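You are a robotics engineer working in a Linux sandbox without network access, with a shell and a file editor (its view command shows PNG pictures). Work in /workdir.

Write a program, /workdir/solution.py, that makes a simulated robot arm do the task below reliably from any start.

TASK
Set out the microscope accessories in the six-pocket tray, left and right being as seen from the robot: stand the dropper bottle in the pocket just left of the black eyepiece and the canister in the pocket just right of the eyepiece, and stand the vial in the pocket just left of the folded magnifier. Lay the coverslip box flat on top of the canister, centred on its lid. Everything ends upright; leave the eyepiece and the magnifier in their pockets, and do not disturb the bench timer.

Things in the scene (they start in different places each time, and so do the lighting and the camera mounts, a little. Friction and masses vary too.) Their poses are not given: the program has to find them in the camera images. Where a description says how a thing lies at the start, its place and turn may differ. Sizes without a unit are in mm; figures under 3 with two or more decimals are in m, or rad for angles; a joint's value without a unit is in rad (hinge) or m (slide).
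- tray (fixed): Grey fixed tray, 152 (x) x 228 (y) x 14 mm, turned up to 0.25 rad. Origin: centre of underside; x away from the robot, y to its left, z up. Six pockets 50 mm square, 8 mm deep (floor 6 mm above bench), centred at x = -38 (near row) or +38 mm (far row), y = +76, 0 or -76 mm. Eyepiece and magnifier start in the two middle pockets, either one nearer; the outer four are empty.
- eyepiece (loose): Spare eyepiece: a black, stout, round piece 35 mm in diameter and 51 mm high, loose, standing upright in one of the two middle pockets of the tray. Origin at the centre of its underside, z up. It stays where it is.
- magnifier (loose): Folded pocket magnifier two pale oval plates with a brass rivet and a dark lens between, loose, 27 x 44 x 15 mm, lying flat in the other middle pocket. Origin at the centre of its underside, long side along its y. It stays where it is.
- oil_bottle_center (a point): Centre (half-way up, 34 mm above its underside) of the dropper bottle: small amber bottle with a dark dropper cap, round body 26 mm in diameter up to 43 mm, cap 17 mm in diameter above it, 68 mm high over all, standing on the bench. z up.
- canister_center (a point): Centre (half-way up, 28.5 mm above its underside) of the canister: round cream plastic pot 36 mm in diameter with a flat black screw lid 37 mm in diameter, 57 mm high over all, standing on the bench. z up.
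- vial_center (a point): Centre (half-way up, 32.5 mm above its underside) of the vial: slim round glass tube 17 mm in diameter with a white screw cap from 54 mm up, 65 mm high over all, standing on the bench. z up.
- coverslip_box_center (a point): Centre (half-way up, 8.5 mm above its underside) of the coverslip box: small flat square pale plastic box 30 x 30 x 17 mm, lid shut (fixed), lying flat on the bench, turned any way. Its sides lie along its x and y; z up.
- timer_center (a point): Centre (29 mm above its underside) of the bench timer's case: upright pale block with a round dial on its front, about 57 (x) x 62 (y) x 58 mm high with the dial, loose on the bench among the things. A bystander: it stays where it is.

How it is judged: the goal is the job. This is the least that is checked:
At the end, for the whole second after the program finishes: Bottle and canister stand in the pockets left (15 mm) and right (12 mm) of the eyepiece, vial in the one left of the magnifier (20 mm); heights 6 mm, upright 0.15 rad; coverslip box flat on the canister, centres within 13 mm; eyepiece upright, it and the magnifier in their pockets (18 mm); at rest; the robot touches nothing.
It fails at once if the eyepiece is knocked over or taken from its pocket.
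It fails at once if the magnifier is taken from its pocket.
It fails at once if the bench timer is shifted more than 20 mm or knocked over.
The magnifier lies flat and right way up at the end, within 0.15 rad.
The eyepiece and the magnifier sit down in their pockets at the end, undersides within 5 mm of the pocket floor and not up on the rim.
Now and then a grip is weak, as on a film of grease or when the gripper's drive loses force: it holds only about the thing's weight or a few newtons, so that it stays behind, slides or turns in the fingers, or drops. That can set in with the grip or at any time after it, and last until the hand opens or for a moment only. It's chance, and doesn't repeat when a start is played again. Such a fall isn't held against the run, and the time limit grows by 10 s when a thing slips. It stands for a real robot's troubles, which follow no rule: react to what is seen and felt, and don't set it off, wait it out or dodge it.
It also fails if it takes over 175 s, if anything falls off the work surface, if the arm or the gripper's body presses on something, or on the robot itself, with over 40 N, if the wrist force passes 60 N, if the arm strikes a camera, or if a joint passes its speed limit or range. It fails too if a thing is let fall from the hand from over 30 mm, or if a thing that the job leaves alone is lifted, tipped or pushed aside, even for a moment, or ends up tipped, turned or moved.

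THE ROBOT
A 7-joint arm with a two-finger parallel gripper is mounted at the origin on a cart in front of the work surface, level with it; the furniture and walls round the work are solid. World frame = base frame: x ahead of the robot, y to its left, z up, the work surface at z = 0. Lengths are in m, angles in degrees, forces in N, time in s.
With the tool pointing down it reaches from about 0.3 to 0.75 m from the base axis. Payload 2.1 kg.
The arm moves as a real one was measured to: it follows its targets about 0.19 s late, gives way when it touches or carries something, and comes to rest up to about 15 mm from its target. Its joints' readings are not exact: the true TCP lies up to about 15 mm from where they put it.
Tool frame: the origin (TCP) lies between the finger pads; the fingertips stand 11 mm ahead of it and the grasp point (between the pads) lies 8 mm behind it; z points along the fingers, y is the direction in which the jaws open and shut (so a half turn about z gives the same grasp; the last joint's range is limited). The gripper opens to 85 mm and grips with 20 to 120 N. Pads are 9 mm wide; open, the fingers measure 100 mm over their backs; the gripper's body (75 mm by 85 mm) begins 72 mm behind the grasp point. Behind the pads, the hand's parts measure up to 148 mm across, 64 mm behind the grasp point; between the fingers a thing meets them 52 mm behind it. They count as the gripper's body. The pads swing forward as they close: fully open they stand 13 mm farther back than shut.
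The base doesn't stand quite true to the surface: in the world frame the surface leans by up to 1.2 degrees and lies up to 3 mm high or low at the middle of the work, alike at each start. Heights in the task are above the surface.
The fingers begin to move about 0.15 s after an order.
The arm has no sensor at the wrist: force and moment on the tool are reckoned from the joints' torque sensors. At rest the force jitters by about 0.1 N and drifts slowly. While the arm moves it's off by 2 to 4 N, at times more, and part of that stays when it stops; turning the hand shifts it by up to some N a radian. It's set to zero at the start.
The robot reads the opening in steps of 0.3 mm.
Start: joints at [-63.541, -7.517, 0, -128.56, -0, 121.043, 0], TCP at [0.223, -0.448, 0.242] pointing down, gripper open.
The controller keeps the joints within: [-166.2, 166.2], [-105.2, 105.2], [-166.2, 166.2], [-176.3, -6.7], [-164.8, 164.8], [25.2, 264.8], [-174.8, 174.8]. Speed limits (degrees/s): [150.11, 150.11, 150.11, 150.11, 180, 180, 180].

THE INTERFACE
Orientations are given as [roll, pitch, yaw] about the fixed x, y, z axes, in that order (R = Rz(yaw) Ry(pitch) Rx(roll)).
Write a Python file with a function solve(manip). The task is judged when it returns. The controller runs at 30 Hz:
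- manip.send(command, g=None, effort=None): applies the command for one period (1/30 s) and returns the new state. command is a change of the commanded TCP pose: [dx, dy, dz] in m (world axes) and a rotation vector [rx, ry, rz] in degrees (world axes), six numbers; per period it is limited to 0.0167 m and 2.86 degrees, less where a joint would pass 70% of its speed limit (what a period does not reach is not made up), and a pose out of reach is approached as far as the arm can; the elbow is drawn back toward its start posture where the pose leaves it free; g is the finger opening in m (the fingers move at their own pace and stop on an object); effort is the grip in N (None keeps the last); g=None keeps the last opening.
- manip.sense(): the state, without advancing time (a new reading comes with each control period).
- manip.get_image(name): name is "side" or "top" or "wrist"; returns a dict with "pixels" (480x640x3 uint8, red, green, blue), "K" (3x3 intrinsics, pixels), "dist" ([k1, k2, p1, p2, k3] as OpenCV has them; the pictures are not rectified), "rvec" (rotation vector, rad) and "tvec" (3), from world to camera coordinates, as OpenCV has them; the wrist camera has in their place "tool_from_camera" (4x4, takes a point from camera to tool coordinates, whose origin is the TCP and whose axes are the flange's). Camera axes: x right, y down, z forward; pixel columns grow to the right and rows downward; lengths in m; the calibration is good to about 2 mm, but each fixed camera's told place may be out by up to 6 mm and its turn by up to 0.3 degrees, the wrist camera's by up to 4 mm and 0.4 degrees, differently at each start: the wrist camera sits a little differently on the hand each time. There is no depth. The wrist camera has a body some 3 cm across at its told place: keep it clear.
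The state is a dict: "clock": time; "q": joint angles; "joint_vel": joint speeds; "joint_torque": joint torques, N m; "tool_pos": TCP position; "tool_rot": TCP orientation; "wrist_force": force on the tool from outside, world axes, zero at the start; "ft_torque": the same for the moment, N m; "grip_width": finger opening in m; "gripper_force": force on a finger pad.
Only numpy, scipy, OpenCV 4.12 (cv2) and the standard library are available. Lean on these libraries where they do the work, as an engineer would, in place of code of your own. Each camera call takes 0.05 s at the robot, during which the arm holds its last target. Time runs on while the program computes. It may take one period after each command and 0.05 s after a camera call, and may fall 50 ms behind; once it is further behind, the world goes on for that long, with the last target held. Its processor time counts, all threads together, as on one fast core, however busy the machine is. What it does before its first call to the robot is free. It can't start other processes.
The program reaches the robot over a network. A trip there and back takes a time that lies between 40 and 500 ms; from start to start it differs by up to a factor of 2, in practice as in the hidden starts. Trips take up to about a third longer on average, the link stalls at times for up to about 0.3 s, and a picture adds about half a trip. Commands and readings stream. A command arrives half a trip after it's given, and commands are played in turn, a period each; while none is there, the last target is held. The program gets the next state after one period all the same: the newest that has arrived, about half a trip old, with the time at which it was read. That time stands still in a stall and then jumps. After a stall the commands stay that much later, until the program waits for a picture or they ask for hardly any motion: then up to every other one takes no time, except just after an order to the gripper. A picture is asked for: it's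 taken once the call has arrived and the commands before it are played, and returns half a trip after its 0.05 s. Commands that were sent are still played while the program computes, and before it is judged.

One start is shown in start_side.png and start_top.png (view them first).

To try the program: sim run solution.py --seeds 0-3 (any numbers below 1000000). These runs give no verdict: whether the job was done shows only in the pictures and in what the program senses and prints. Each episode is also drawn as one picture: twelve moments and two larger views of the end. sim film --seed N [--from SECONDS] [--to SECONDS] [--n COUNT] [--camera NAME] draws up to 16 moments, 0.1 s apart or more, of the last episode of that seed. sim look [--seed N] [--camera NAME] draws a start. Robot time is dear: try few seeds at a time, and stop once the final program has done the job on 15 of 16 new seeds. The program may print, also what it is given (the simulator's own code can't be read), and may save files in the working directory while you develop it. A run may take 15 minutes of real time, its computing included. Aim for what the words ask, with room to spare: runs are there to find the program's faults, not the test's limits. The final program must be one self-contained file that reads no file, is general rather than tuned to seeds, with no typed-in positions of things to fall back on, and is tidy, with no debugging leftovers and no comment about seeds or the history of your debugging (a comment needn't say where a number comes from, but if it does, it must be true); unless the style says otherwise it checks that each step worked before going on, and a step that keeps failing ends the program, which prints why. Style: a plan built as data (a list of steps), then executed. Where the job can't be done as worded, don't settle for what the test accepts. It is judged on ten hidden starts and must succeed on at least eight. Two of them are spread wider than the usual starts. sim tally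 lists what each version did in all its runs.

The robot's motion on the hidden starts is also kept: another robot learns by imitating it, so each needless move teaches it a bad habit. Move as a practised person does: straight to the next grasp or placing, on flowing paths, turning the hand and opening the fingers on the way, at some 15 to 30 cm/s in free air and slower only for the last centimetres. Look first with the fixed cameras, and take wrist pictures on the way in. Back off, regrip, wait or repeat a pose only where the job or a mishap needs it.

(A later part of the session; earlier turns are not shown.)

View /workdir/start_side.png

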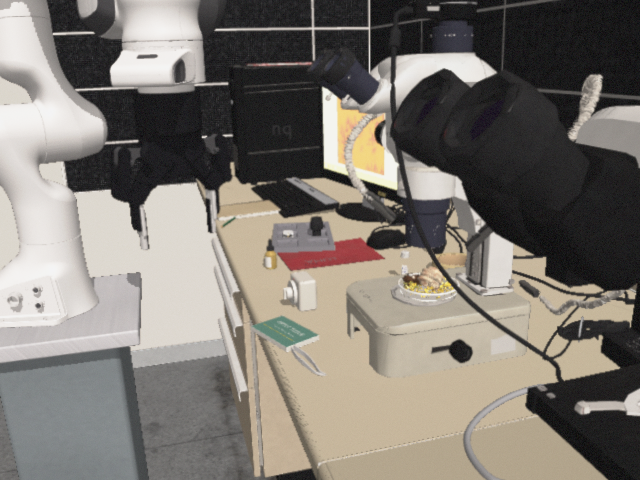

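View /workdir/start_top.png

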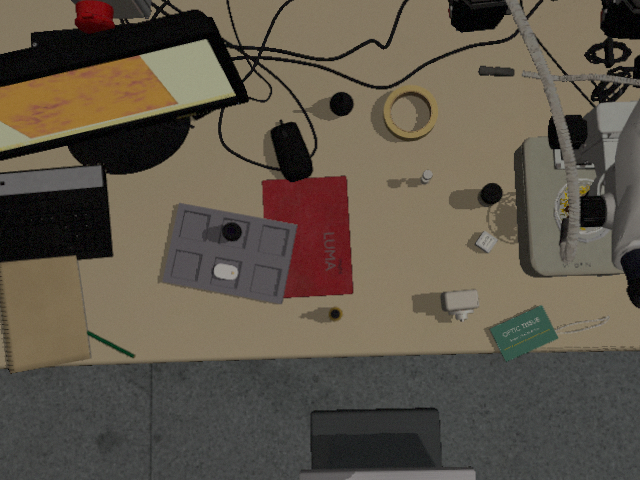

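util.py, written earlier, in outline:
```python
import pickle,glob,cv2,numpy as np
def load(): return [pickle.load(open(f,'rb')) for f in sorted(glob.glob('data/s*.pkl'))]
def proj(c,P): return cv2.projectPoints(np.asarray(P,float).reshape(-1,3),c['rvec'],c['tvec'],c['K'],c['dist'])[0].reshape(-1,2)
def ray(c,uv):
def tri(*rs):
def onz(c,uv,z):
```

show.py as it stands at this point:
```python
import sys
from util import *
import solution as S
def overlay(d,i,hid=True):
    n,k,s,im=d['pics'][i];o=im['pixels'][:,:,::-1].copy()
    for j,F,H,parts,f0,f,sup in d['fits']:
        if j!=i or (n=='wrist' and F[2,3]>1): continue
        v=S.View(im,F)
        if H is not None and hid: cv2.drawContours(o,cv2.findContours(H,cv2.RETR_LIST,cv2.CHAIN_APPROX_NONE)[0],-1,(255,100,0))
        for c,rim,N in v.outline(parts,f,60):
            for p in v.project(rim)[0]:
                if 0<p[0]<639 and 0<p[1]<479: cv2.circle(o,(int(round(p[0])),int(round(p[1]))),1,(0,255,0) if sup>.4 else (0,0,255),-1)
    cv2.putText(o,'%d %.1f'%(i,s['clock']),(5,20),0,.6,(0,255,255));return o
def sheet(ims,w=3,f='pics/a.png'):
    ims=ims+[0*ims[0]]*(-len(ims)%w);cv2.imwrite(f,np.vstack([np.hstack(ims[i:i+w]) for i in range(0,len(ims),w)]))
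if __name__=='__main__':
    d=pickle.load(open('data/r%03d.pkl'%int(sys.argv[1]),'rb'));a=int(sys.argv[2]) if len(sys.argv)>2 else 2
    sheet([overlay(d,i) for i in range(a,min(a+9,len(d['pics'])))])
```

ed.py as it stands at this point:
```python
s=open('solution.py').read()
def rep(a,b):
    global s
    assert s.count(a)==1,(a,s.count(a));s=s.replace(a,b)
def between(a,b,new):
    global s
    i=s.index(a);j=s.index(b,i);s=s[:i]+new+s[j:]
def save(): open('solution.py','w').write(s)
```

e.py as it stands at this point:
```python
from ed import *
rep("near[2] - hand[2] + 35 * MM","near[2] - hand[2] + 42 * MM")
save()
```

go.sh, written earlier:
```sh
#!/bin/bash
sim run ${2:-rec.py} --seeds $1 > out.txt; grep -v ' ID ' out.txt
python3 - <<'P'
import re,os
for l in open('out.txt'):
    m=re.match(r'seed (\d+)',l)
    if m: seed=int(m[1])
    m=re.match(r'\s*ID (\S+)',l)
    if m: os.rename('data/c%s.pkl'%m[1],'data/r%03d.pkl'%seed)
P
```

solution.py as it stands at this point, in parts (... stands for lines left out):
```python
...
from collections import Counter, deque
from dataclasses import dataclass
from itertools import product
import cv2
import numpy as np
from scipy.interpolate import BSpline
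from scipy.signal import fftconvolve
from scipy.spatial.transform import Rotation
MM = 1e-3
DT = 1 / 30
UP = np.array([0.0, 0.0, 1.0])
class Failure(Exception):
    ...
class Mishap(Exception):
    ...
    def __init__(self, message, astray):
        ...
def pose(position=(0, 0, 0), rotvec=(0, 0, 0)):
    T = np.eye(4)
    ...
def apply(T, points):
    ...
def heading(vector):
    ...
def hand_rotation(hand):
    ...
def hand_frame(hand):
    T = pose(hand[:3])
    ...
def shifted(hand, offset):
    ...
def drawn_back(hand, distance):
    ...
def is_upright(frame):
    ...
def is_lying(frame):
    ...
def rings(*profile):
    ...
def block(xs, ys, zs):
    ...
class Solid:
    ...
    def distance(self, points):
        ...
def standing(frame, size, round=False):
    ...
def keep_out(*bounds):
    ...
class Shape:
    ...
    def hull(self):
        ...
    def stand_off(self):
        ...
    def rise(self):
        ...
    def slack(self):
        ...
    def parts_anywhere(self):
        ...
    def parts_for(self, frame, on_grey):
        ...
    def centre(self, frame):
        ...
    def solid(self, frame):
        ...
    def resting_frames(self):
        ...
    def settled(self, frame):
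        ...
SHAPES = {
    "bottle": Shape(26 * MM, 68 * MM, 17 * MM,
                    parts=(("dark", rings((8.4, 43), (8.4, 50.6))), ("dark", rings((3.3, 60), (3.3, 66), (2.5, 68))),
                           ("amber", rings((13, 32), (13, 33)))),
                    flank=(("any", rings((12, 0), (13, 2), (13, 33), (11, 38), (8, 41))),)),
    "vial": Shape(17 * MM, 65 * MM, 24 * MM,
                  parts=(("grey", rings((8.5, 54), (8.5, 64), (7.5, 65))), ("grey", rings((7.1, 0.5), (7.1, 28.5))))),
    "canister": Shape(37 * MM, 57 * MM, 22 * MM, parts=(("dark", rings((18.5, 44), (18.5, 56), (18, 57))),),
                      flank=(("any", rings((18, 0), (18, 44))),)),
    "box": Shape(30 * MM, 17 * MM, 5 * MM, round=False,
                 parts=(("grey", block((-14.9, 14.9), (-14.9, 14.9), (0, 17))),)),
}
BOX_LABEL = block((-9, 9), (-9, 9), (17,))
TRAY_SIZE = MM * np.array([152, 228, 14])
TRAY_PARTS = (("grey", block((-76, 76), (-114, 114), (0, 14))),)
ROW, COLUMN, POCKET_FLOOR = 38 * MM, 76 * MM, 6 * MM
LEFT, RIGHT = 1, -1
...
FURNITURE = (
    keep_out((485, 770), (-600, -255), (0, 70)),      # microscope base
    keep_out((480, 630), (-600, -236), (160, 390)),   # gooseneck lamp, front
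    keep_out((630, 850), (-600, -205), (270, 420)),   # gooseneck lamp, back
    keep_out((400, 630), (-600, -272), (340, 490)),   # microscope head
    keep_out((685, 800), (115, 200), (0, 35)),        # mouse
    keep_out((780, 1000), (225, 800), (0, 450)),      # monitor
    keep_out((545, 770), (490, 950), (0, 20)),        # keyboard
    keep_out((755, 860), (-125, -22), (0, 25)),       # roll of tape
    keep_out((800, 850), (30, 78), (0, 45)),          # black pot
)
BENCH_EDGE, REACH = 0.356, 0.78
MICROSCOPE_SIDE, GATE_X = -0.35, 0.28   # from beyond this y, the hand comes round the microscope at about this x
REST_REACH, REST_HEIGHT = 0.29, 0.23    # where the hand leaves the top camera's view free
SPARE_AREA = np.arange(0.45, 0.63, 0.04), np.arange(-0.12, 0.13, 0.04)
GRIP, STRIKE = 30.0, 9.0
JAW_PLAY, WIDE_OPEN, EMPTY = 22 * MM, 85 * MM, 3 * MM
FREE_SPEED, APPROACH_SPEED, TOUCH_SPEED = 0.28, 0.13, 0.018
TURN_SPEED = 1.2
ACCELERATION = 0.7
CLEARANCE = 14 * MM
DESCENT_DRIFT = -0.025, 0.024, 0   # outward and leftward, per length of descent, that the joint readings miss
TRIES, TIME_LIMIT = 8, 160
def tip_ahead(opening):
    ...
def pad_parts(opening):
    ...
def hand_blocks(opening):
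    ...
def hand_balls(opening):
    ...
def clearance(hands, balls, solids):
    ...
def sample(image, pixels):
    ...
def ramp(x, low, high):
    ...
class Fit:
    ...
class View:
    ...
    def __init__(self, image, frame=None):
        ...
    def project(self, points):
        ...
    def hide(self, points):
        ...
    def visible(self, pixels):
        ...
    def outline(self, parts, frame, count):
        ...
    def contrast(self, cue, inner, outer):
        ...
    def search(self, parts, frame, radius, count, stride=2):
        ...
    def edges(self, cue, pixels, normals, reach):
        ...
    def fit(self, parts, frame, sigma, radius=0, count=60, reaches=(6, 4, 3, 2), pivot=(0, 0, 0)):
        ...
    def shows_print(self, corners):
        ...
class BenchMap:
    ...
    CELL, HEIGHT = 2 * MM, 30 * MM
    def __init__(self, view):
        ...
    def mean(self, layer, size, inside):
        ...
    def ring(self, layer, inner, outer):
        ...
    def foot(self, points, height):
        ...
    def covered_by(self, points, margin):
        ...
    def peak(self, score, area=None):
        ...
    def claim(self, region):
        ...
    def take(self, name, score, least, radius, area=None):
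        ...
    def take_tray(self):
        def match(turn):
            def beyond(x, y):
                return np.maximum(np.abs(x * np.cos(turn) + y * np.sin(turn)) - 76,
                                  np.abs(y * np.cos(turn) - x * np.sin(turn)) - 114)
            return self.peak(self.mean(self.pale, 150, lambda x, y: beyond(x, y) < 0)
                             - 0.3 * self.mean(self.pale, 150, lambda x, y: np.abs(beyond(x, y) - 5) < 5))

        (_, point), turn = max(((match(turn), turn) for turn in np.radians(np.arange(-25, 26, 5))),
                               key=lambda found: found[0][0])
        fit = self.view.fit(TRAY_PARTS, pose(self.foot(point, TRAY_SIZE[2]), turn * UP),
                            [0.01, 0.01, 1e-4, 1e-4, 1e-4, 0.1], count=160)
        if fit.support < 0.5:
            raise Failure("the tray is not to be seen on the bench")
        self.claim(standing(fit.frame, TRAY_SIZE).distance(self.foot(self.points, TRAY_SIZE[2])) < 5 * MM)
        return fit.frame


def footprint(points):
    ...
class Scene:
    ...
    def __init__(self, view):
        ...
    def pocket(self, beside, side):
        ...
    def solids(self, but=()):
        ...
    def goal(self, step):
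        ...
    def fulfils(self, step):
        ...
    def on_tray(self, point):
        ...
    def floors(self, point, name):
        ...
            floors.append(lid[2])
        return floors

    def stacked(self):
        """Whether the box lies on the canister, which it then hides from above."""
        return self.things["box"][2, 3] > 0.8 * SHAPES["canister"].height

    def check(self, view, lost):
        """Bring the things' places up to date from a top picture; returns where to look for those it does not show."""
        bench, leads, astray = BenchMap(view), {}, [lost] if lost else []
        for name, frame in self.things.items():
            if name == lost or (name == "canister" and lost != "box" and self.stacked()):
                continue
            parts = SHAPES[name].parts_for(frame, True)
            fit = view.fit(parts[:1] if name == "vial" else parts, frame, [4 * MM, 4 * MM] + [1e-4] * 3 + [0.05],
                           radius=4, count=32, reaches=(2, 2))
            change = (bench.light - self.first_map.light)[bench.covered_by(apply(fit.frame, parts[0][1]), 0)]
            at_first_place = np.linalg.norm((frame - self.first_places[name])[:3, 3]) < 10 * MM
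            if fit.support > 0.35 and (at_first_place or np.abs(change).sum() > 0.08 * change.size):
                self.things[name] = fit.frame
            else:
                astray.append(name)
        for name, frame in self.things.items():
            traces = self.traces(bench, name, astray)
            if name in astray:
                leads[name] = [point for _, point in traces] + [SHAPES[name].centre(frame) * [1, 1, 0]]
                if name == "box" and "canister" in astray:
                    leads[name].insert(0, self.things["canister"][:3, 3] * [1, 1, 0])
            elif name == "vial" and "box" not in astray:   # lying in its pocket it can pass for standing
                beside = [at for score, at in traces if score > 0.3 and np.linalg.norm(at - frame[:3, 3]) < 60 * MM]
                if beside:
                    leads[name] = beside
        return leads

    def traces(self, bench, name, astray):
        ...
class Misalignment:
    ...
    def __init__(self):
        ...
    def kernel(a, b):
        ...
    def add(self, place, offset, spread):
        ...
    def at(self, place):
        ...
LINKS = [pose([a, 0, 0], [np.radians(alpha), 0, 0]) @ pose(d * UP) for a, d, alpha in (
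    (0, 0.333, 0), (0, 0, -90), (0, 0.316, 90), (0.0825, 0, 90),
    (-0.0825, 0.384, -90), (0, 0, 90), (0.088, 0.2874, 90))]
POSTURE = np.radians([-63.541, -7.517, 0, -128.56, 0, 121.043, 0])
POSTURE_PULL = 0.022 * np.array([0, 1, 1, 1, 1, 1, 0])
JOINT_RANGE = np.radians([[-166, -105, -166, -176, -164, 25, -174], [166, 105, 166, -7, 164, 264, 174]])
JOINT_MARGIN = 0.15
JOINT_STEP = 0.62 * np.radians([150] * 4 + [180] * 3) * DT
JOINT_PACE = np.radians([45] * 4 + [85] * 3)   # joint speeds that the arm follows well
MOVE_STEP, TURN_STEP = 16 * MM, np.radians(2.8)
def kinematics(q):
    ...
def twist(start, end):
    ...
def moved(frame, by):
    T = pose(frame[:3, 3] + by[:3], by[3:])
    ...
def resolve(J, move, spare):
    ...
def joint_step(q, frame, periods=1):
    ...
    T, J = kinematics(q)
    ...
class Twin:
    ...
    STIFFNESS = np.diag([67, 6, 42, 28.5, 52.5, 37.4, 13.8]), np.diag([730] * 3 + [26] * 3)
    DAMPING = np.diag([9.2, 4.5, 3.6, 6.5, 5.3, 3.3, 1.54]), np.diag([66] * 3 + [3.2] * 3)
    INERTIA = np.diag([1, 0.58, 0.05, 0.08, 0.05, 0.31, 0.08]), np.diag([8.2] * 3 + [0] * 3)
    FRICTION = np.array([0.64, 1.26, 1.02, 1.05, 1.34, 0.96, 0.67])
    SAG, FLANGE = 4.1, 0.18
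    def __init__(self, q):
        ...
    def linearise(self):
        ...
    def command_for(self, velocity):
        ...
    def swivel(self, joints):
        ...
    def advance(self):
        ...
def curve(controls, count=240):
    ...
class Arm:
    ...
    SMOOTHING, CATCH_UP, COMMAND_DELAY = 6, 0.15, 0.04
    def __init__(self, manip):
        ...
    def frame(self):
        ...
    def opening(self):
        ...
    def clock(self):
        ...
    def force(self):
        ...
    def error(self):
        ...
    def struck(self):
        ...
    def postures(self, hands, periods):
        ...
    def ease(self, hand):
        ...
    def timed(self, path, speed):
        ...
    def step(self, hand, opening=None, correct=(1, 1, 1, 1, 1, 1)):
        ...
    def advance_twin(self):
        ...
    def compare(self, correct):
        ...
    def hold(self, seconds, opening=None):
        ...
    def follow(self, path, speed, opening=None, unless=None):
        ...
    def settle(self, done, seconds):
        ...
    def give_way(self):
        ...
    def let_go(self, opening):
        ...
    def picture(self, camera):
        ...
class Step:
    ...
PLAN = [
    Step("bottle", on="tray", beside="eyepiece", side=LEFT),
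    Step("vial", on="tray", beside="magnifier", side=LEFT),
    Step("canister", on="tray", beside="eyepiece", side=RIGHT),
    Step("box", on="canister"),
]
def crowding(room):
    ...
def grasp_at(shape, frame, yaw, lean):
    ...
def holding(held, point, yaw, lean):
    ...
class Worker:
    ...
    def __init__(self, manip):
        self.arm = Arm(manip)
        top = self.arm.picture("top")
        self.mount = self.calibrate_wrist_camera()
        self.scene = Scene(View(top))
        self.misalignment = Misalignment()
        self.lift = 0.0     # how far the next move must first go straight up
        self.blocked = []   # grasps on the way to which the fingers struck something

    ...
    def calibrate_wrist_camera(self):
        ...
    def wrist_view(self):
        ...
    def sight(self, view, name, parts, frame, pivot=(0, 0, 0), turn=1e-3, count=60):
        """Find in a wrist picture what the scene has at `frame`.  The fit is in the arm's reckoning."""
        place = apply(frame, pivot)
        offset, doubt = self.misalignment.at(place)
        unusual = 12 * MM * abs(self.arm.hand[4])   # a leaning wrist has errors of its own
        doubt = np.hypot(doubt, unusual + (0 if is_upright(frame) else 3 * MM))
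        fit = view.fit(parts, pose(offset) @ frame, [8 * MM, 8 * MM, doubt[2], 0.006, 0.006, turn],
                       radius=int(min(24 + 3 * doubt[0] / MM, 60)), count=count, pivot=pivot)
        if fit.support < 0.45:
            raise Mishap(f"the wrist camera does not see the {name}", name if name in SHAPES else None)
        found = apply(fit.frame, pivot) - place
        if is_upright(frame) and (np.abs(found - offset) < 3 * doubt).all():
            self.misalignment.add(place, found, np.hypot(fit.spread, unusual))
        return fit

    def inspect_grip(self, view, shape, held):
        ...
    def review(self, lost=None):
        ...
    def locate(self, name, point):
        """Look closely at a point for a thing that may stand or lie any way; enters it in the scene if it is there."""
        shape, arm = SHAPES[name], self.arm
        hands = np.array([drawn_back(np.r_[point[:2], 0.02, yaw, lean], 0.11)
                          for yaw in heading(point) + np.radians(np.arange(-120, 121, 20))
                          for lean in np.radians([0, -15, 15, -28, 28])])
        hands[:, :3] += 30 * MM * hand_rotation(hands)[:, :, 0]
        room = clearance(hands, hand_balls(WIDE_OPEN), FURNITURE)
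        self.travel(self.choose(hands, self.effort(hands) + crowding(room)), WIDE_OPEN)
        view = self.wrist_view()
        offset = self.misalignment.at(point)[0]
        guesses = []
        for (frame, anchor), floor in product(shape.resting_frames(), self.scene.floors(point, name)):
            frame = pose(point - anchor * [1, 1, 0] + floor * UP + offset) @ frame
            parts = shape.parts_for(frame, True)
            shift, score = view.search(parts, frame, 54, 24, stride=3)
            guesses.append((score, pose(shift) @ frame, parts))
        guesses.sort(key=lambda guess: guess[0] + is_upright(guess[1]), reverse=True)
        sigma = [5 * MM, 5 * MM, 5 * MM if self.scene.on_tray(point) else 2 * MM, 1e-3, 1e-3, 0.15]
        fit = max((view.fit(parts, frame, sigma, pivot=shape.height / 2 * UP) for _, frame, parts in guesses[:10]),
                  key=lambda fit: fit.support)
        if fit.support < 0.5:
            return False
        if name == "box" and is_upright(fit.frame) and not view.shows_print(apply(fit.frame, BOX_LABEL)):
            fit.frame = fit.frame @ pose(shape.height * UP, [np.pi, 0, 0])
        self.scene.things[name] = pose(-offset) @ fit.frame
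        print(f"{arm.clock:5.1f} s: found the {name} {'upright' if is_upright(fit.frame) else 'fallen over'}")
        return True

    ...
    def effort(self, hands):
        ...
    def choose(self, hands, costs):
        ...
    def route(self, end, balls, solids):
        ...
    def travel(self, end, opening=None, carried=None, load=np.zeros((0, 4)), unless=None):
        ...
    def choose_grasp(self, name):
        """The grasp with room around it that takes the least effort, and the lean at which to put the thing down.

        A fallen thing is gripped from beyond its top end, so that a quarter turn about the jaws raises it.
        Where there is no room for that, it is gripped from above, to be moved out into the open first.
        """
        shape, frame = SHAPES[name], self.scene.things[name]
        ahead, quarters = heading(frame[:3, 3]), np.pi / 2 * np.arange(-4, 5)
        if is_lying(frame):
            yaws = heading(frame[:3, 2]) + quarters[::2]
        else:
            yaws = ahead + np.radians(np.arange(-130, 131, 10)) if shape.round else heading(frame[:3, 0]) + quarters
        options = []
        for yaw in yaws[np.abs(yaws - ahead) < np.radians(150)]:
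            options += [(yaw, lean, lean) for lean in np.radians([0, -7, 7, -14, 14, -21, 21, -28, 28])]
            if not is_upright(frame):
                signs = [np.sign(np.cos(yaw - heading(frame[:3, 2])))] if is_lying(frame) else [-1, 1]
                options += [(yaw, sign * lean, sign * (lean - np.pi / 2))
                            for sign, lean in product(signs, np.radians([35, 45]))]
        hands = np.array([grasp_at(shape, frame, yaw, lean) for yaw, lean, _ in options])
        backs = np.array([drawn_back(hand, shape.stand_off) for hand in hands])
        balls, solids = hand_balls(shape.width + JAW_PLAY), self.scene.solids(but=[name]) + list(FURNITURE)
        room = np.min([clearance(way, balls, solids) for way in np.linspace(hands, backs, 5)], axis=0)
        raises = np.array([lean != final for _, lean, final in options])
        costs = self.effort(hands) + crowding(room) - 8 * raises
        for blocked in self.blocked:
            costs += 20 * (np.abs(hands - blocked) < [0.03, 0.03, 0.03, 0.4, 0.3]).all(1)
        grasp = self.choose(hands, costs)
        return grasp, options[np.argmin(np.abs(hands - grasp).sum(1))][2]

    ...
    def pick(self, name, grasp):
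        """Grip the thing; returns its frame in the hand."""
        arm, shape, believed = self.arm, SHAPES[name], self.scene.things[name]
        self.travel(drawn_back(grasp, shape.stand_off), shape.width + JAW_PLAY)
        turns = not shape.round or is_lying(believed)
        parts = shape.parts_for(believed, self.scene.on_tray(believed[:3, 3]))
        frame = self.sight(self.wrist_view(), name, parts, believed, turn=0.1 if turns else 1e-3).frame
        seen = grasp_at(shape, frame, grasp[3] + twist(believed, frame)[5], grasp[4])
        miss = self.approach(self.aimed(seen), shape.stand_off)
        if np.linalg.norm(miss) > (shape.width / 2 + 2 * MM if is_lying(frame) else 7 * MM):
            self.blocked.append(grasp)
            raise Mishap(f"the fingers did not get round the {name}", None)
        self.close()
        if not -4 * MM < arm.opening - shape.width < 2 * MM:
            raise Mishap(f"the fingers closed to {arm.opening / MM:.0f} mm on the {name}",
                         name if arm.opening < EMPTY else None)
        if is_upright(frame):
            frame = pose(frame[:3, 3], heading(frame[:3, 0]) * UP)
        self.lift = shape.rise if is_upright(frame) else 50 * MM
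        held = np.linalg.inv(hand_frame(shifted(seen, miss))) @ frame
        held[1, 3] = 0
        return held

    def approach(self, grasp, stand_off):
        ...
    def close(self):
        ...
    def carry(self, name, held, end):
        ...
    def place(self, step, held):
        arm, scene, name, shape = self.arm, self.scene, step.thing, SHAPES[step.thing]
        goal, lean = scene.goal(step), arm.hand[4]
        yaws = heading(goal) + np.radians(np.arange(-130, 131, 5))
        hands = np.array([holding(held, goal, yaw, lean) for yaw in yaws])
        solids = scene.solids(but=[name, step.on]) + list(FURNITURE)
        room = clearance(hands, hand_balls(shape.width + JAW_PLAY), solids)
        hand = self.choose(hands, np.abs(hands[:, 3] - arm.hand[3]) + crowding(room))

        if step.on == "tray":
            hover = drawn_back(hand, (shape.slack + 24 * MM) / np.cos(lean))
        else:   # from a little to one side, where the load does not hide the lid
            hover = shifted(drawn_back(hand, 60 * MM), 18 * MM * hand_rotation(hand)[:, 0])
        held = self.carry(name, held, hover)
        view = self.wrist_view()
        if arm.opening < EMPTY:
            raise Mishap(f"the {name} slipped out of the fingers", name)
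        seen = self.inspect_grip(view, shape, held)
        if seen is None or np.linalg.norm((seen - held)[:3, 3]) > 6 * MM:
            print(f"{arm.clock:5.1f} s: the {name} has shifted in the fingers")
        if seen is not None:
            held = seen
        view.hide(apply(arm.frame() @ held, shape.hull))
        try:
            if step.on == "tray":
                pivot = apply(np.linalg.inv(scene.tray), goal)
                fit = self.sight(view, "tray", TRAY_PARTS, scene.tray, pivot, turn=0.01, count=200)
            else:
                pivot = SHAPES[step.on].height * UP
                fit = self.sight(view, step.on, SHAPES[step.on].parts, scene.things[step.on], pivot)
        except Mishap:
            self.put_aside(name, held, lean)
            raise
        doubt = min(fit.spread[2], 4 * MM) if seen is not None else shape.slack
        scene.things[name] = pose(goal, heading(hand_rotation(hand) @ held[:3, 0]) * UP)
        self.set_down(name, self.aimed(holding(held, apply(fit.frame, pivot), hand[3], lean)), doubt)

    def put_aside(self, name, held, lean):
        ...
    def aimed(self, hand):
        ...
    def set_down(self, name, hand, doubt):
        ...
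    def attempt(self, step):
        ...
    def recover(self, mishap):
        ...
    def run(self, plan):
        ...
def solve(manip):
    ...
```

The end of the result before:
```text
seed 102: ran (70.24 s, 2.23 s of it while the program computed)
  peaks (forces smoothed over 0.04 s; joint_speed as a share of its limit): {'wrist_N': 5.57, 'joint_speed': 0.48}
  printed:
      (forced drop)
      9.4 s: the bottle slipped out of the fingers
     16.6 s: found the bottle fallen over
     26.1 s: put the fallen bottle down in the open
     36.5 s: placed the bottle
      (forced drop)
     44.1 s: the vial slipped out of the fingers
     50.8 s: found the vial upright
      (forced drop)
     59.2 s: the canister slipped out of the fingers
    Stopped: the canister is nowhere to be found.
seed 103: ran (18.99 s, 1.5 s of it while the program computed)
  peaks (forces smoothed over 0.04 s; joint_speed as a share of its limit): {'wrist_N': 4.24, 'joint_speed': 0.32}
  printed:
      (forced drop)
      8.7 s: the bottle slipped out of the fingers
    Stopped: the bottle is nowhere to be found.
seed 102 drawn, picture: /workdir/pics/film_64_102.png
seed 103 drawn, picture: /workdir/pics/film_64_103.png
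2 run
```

```bash
cd /workdir && python3 - <<'E'
from util import *
from show import overlay,sheet
ims=[]
for s in (102,103):
    d=pickle.load(open('data/r%03d.pkl'%s,'rb'));n=len(d['pics'])
    print([(p[0],round(p[2]['clock'],1)) for p in d['pics'][-5:]])
    k=max(i for i,p in enumerate(d['pics']) if p[0]=='top')
    ims+=[overlay(d,i,False) if i>k else cv2.convertScaleAbs(overlay(d,i),alpha=1.5) for i in range(k,min(k+3,n))];ims+=[0*ims[0]]*(-len(ims)%3)
    for i in range(k,n): print(i,[round(float(f[6]),2) for f in d['fits'] if f[0]==i])
sheet(ims)
E
```

View /workdir/pics/a.png

```text
[('wrist', 54.7), ('wrist', 59.2), ('top', 62.3), ('wrist', 65.6), ('wrist', 68.5)]
15 [1.0, 1.0, 0.72]
16 [0.17, 0.47, 0.31, 0.28, 0.29, 0.47, 0.32, 0.25, 0.19, 0.14]
17 [0.12, 0.17, 0.2, 0.19, 0.2, 0.24, 0.12, 0.1, 0.17, 0.19]
[('wrist', 4.7), ('wrist', 8.7), ('top', 11.6), ('wrist', 14.8), ('wrist', 17.3)]
4 [0.75, 1.0, 0.78]
5 [0.2, 0.42, 0.36, 0.27, 0.27, 0.2, 0.26, 0.24, 0.14, 0.17]
6 [0.11, 0.2, 0.18, 0.16, 0.18, 0.17, 0.13, 0.13, 0.14, 0.16]
```

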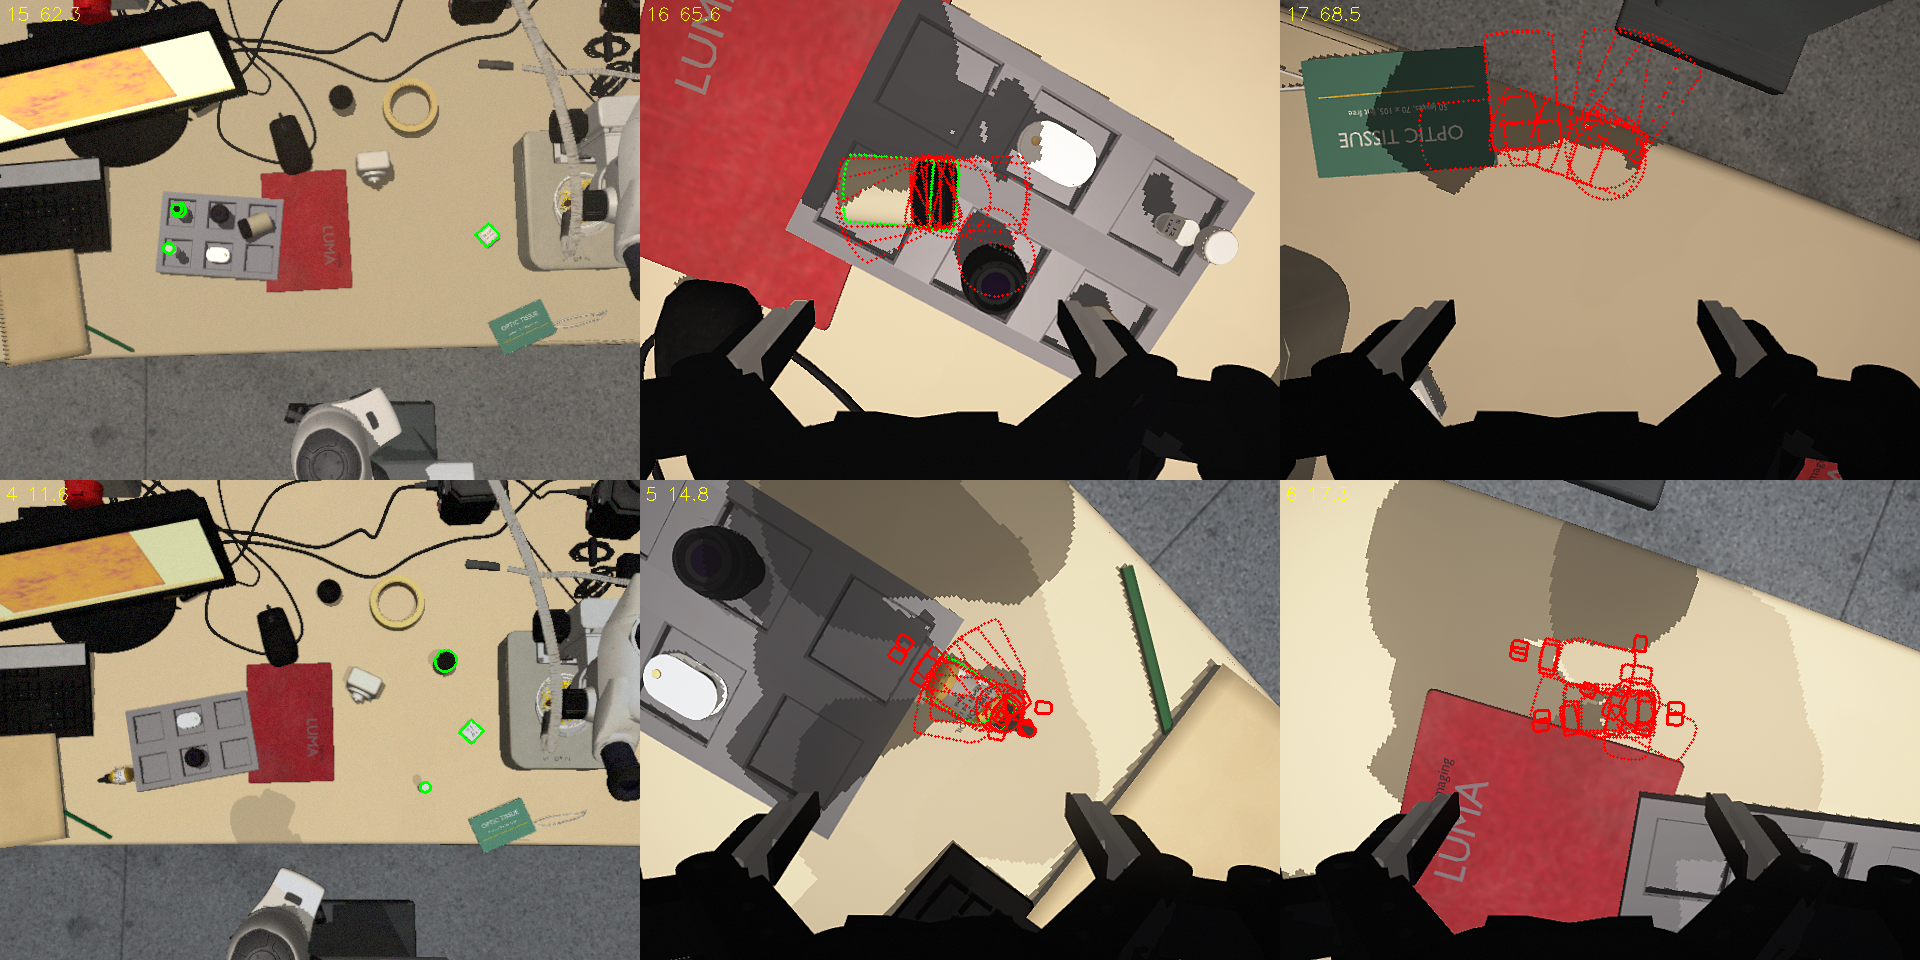

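```bash
cd /workdir && cat > e.py <<'E'
from ed import *
between('''        view = self.wrist_view()
        offset = self.misalignment.at(point)[0]
''','''        if name == "box" and is_upright(fit.frame) and not''','''        view, offset = self.wrist_view(), self.misalignment.at(point)[0]
        fit = self.scene.recognise(view, name, point, offset)
        if fit.support < 0.45:
            return False
''')
rep('''    def check(self, view, lost):''','''    def recognise(self, view, name, point, offset):
        """Fit the thing to a close picture of the point, however it rests; by the tray it may lie aslant."""
        shape, guesses = SHAPES[name], []
        for (frame, anchor), floor in product(shape.resting_frames(), self.floors(point, name)):
            frame = pose(point - anchor * [1, 1, 0] + floor * UP + offset) @ frame
            parts = shape.parts_for(frame, True)
            shift, score = view.search(parts, frame, 54, 24, stride=3)
            guesses.append((score + is_upright(frame), pose(shift) @ frame, parts))
        guesses = [guess[1:] for guess in sorted(guesses, key=lambda guess: -guess[0])[:10]]
        by_tray = self.bystanders["tray"].distance(point + POCKET_FLOOR * UP) < shape.height
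        middle, fits = shape.height / 2 * UP, []
        for frame, parts in guesses:
            aslant = by_tray and is_lying(frame)
            sigma = [5 * MM, 5 * MM, 6 * MM if by_tray else 2 * MM, *[0.1 if aslant else 1e-3] * 2, 0.15]
            for slope in (0, -0.25, 0.25) if aslant else (0,):
                guess = frame @ pose(middle, [0, slope, 0]) @ pose(-middle)
                fits.append(view.fit(parts, guess, sigma, reaches=(8, 6, 4, 3, 2), pivot=middle))
        return max(fits, key=lambda fit: fit.support)

    def check(self, view, lost):''')
save()
E
python3 e.py; cat > rl.py <<'E'
from util import *
import solution as S,time
from show import sheet
ims=[]
for seed,i,name in ((102,16,'canister'),(102,17,'canister'),(103,5,'bottle'),(103,6,'bottle'),(102,5,'bottle'),(102,13,'vial')):
    d=pickle.load(open('data/r%03d.pkl'%seed,'rb'));sc=S.Scene(S.View(d['pics'][0][3]));fs=[f for f in d['fits'] if f[0]==i];s=d['pics'][i][2]
    v=S.View(d['pics'][i][3],fs[0][1]);v.hidden=fs[0][2]
    R=S.Rotation.from_euler('xyz',s['tool_rot'],degrees=True).as_matrix();p=(s['tool_pos']-.03*R[:,0]+.11*R[:,2])*[1,1,0]
    t=time.process_time();f=sc.recognise(v,name,p,np.zeros(3));print(seed,i,len(fs),round(f.support,2),np.round(S.SHAPES[name].centre(f.frame)*1e3),f.frame[:3,2],time.process_time()-t)
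    o=d['pics'][i][3]['pixels'][:,:,::-1].copy()
    for c,rim,N in v.outline(S.SHAPES[name].parts_for(f.frame,True),f.frame,60):
        for q in v.project(rim)[0]: cv2.circle(o,np.int32(np.round(q)),1,(0,255,0),-1)
    ims.append(o)
sheet(ims)
E
python3 rl.py
```

View /workdir/pics/a.png

```text
102 16 10 0.86 [601. 219.  33.] [-0.3529  0.8904  0.2874] 0.661541395
102 17 10 0.23 [ 359. -202.   19.] [ 0.9194  0.3933 -0.    ] 0.2343583060000003
103 5 10 0.6 [489. 453.  22.] [-0.1528  0.9225 -0.3545] 0.6338879209999999
103 6 10 0.25 [459. 142.  14.] [-0.0582  0.9983 -0.    ] 0.3614681580000001
102 5 10 0.73 [588. 396.  35.] [-0.8189  0.511  -0.2613] 0.648383784
102 13 1 0.43 [ 387. -155.   32.] [ 0.     -0.0001  1.    ] 0.28391084700000047
```

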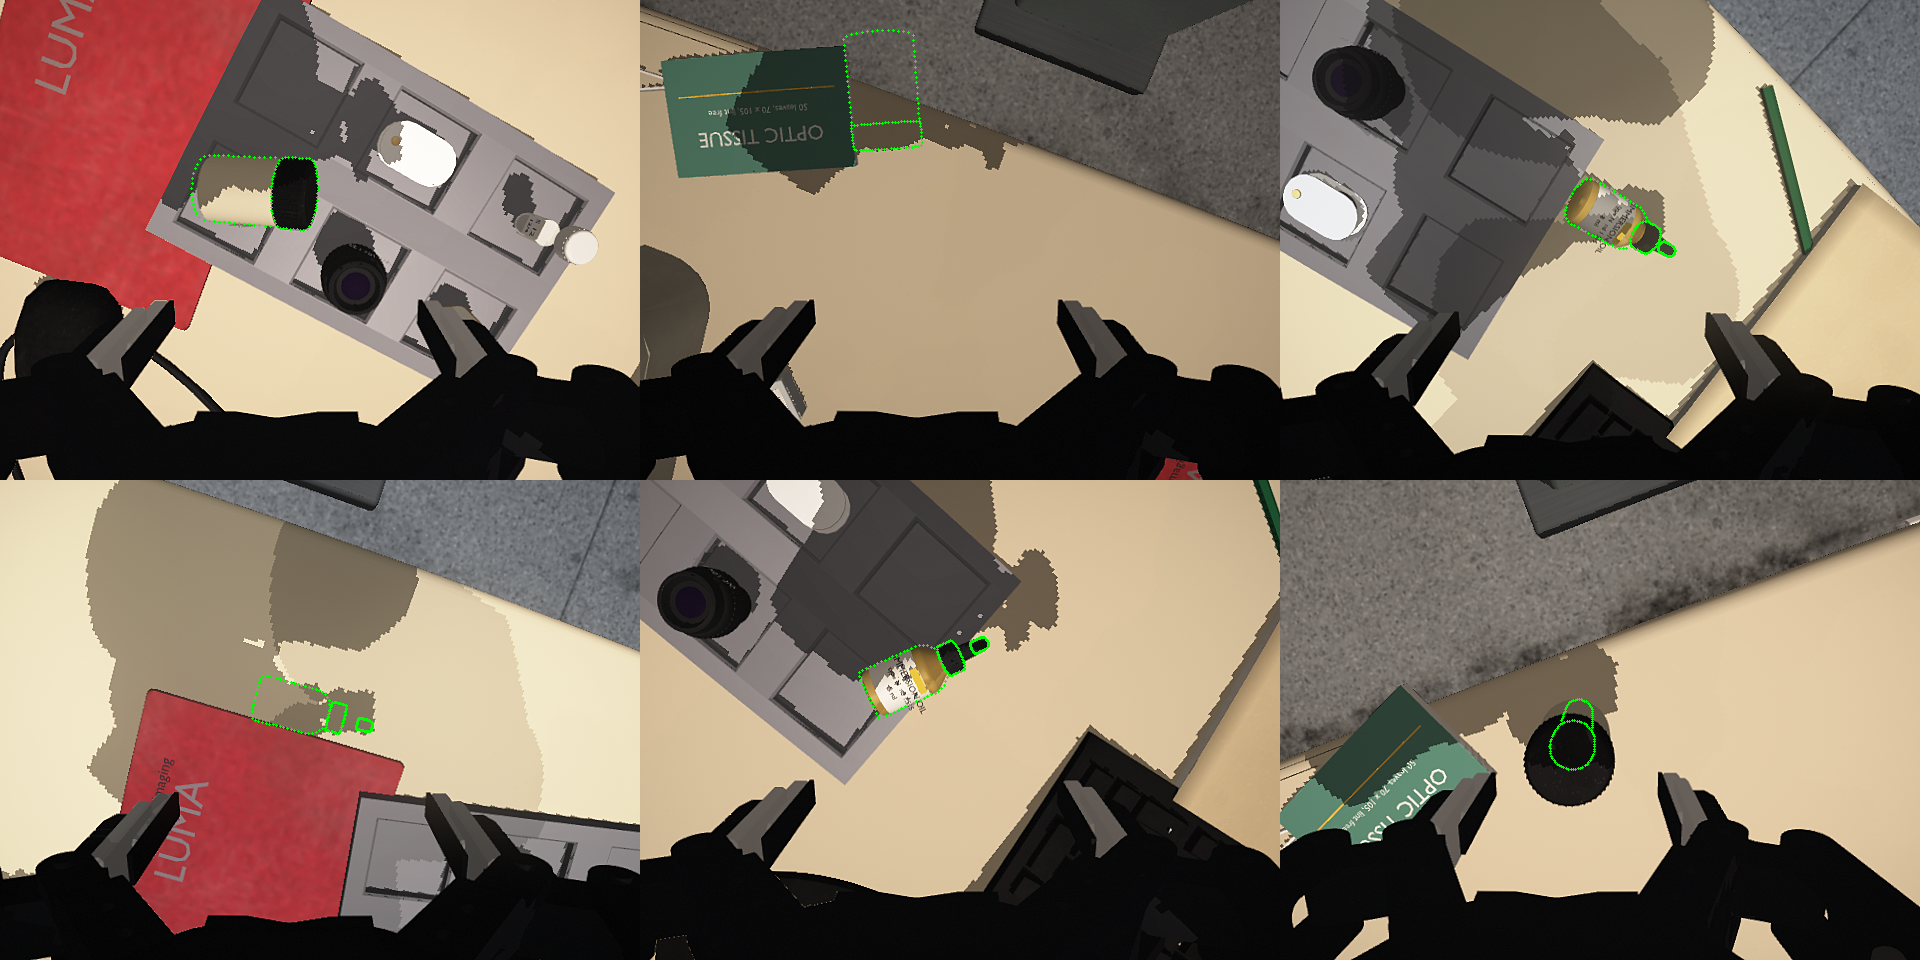

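```bash
cd /workdir && cat > e.py <<'E'
from ed import *
rep('''        if fit.support < 0.45:
            return False''','''        if fit.support < 0.5:
            return False''')
rep('''        options = []
''','''        options, slope = [], np.arcsin(frame[2, 2]) if is_lying(frame) else 0.0
''')
rep('''            if not is_upright(frame):
                signs''','''            if not is_upright(frame) and slope > -0.1:
                signs''')
rep("sign * (lean - np.pi / 2))","sign * (lean + slope - np.pi / 2))")
save()
E
python3 e.py; ./go.sh 102-103 drop2.py
```

```text
seed 102: stopped at 137.76 s: the program stopped with an error, or used up its computing time (137.76 s, 4.76 s of it while the program computed)
  peaks (forces smoothed over 0.04 s; joint_speed as a share of its limit): {'wrist_N': 5.39, 'joint_speed': 0.5}
  printed:
    Traceback (most recent call last):
      File "/workdir/drop2.py", line 20, in solve
        solve0(m,hook)
        ~~~~~~^^^^^^^^
      File "<string>", line 25, in solve0
      File "<string>", line 28, in save
    OSError: [Errno 27] File too large
      (forced drop)
      9.4 s: the bottle slipped out of the fingers
     16.7 s: found the bottle fallen over
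     19.9 s: the wrist camera does not see the bottle
     27.1 s: found the bottle fallen over
     36.7 s: put the fallen bottle down in the open
     46.5 s: placed the bottle
      (forced drop)
     53.7 s: the vial slipped out of the fingers
     60.5 s: found the vial fallen over
     68.9 s: put the fallen vial down in the open
     77.4 s: put the fallen vial down in the open
     87.9 s: placed the vial
      (forced drop)
     96.0 s: the canister slipped out of the fingers
    102.8 s: found the canister fallen over
    113.2 s: put the fallen canister down in the open
    122.1 s: placed the canister
      (forced drop)
    129.9 s: the box slipped out of the fingers
    Stopped: the box is nowhere to be found.
seed 103: stopped at 155.61 s: the program stopped with an error, or used up its computing time (155.61 s, 5.67 s of it while the program computed)
  peaks (forces smoothed over 0.04 s; joint_speed as a share of its limit): {'wrist_N': 9.21, 'joint_speed': 0.49}
  printed:
    Traceback (most recent call last):
      File "/workdir/drop2.py", line 20, in solve
        solve0(m,hook)
        ~~~~~~^^^^^^^^
      File "<string>", line 25, in solve0
      File "<string>", line 28, in save
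    OSError: [Errno 27] File too large
      (forced drop)
      8.3 s: the bottle slipped out of the fingers
     14.5 s: found the bottle fallen over
     24.3 s: put the fallen bottle down in the open
     32.8 s: put the fallen bottle down in the open
     43.1 s: placed the bottle
      (forced drop)
     51.4 s: the vial slipped out of the fingers
     58.1 s: found the vial fallen over
     66.2 s: put the fallen vial down in the open
     74.2 s: put the fallen vial down in the open
     83.7 s: placed the vial
      (forced drop)
     91.5 s: the canister slipped out of the fingers
     96.8 s: found the canister fallen over
     99.3 s: the wrist camera does not see the canister
    105.4 s: found the canister fallen over
    107.9 s: the wrist camera does not see the canister
    113.6 s: found the canister fallen over
    116.1 s: the wrist camera does not see the canister
    121.9 s: found the canister fallen over
    124.3 s: the wrist camera does not see the canister
    130.1 s: found the canister fallen over
    132.6 s: the wrist camera does not see the canister
    138.4 s: found the canister fallen over
    141.0 s: the wrist camera does not see the canister
    146.7 s: found the canister fallen over
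    155.5 s: put the fallen canister down in the open
    Stopped: the canister is still not in place after 8 tries.
seed 102 drawn, picture: /workdir/pics/film_66_102.png
seed 103 drawn, picture: /workdir/pics/film_66_103.png
2 run
```

```bash
cd /workdir && rm -f data/c*.pkl; sim film --seed 103 --from 96 --to 108 --n 9 --camera wrist; python3 -c "
import cv2,numpy as np,glob,os
a=cv2.imread('pics/film_66_102.png')[675:];b=cv2.imread(max(glob.glob('pics/part_*_103.png'),key=os.path.getmtime));b=cv2.resize(b,(1200,b.shape[0]*1200//b.shape[1]));cv2.imwrite('pics/a.png',np.vstack([a,b]))"
```

View /workdir/pics/a.png

```text
picture: /workdir/pics/part_7_103.png
```

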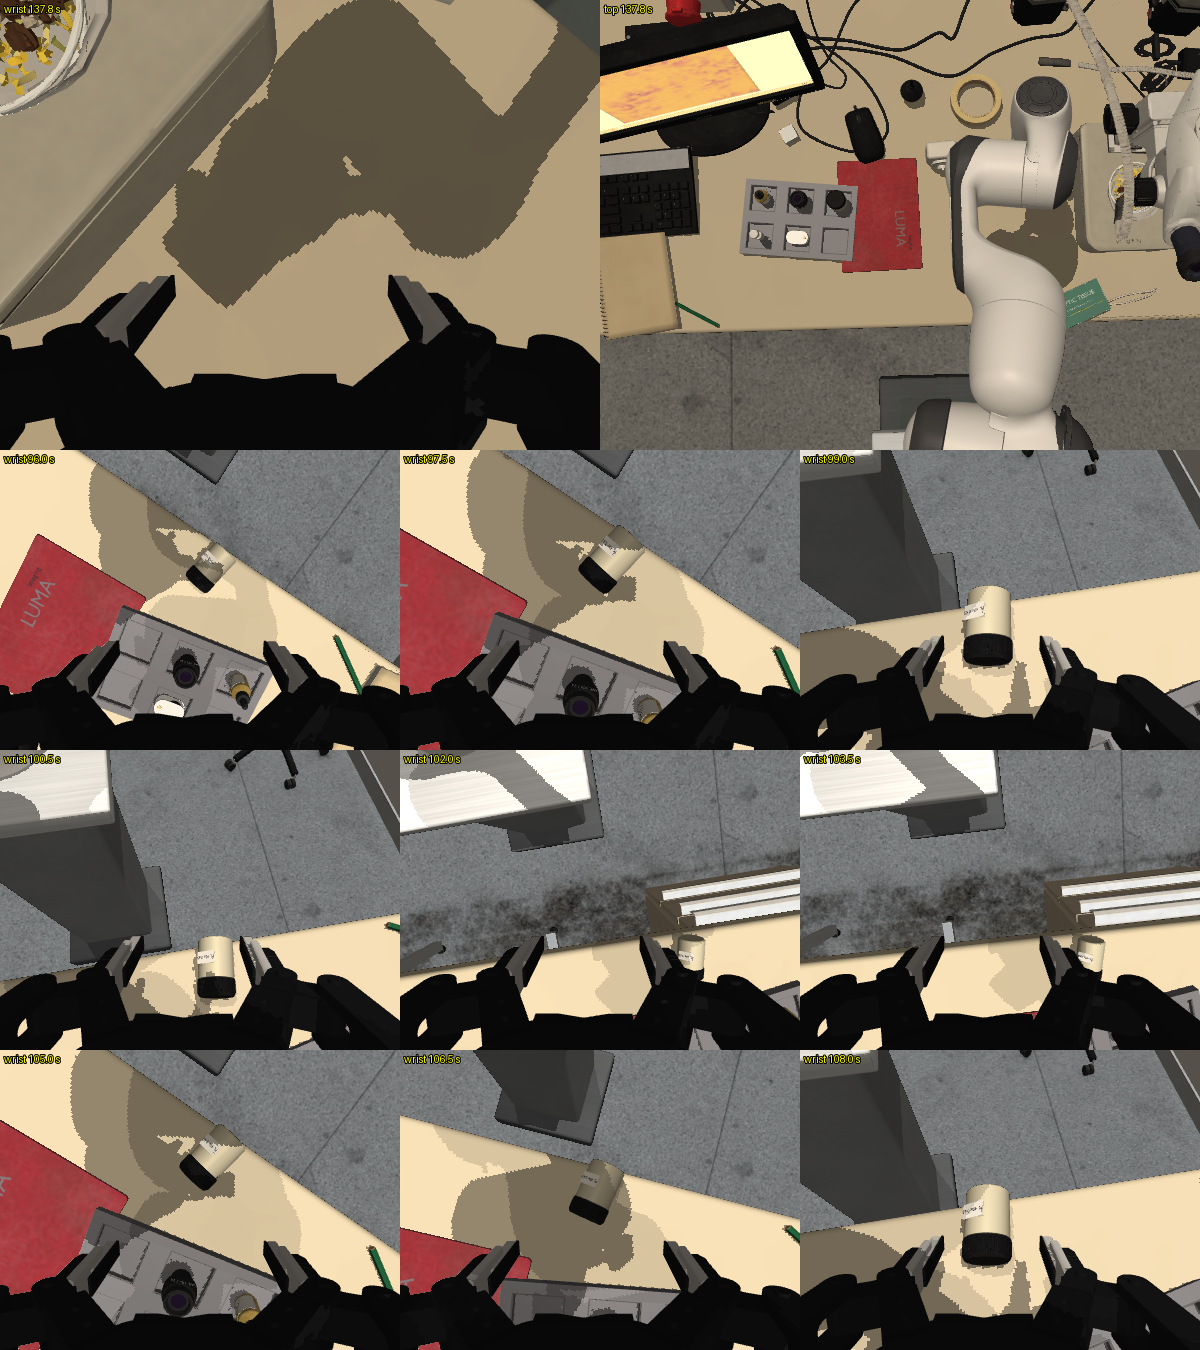

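```bash
cd /workdir && cat > e.py <<'E'
from ed import *
between('''        doubt = np.hypot(doubt, unusual + (0''','''            raise Mishap(f"the wrist camera does not''','''        extra, tilt, least = (0, 0.006, 0.45) if is_upright(frame) else (3 * MM, 0.05, 0.35)
        doubt = np.hypot(doubt, unusual + extra)
        fit = view.fit(parts, pose(offset) @ frame, [8 * MM, 8 * MM, doubt[2], tilt, tilt, turn],
                       radius=int(min(24 + 3 * doubt[0] / MM, 60)), count=count, pivot=pivot)
        if fit.support < least:
''')
rep("self.blocked = []   # grasps on the way to which the fingers struck something","self.blocked = []   # grasps that were tried and not reached")
rep('''        turns = not shape.round or is_lying(believed)
''','''        self.blocked.append(grasp)
        turns = not shape.round or is_lying(believed)
''')
rep('''            self.blocked.append(grasp)
            raise Mishap(f"the fingers did not get round the {name}", None)
''','''            raise Mishap(f"the fingers did not get round the {name}", None)
        self.blocked.pop()
''')
save()
E
python3 e.py; sed -n '/def pick/,/def approach/p' solution.py; awk 'length>120' solution.py; cp solution.py v4.py; sim run solution.py --seeds 110-113
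```

```text
    def pick(self, name, grasp):
        """Grip the thing; returns its frame in the hand."""
        arm, shape, believed = self.arm, SHAPES[name], self.scene.things[name]
        self.travel(drawn_back(grasp, shape.stand_off), shape.width + JAW_PLAY)
        self.blocked.append(grasp)
        turns = not shape.round or is_lying(believed)
        parts = shape.parts_for(believed, self.scene.on_tray(believed[:3, 3]))
        frame = self.sight(self.wrist_view(), name, parts, believed, turn=0.1 if turns else 1e-3).frame
        seen = grasp_at(shape, frame, grasp[3] + twist(believed, frame)[5], grasp[4])
        miss = self.approach(self.aimed(seen), shape.stand_off)
        if np.linalg.norm(miss) > (shape.width / 2 + 2 * MM if is_lying(frame) else 7 * MM):
            raise Mishap(f"the fingers did not get round the {name}", None)
        self.blocked.pop()
        self.close()
        if not -4 * MM < arm.opening - shape.width < 2 * MM:
            raise Mishap(f"the fingers closed to {arm.opening / MM:.0f} mm on the {name}",
                         name if arm.opening < EMPTY else None)
        if is_upright(frame):
            frame = pose(frame[:3, 3], heading(frame[:3, 0]) * UP)
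        self.lift = shape.rise if is_upright(frame) else 50 * MM
        held = np.linalg.inv(hand_frame(shifted(seen, miss))) @ frame
        held[1, 3] = 0
        return held

    def approach(self, grasp, stand_off):
seed 110: ran (39.79 s, 0.82 s of it while the program computed)
  peaks (forces smoothed over 0.04 s; joint_speed as a share of its limit): {'wrist_N': 6.8, 'joint_speed': 0.47}
  printed:
      9.9 s: placed the bottle
     18.6 s: placed the vial
     28.2 s: placed the canister
     36.0 s: placed the box
    Done: the top camera shows everything in its place.
seed 111: ran (40.59 s, 0.87 s of it while the program computed)
  peaks (forces smoothed over 0.04 s; joint_speed as a share of its limit): {'wrist_N': 5.14, 'joint_speed': 0.31}
  printed:
     10.9 s: placed the bottle
     19.6 s: placed the vial
     27.6 s: placed the canister
     36.5 s: placed the box
    Done: the top camera shows everything in its place.
seed 112: ran (44.76 s, 0.84 s of it while the program computed)
  peaks (forces smoothed over 0.04 s; joint_speed as a share of its limit): {'wrist_N': 10.17, 'joint_speed': 0.39}
  printed:
     12.1 s: placed the bottle
     22.5 s: placed the vial
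     31.7 s: placed the canister
     40.5 s: placed the box
    Done: the top camera shows everything in its place.
seed 113: ran (40.78 s, 0.71 s of it while the program computed)
  peaks (forces smoothed over 0.04 s; joint_speed as a share of its limit): {'wrist_N': 6.03, 'joint_speed': 0.49}
  printed:
     10.9 s: placed the bottle
     20.6 s: placed the vial
     28.8 s: placed the canister
     36.9 s: placed the box
    Done: the top camera shows everything in its place.
seed 110 drawn, picture: /workdir/pics/film_70_110.png
seed 111 drawn, picture: /workdir/pics/film_70_111.png
seed 112 drawn, picture: /workdir/pics/film_70_112.png
seed 113 drawn, picture: /workdir/pics/film_70_113.png
4 run
```

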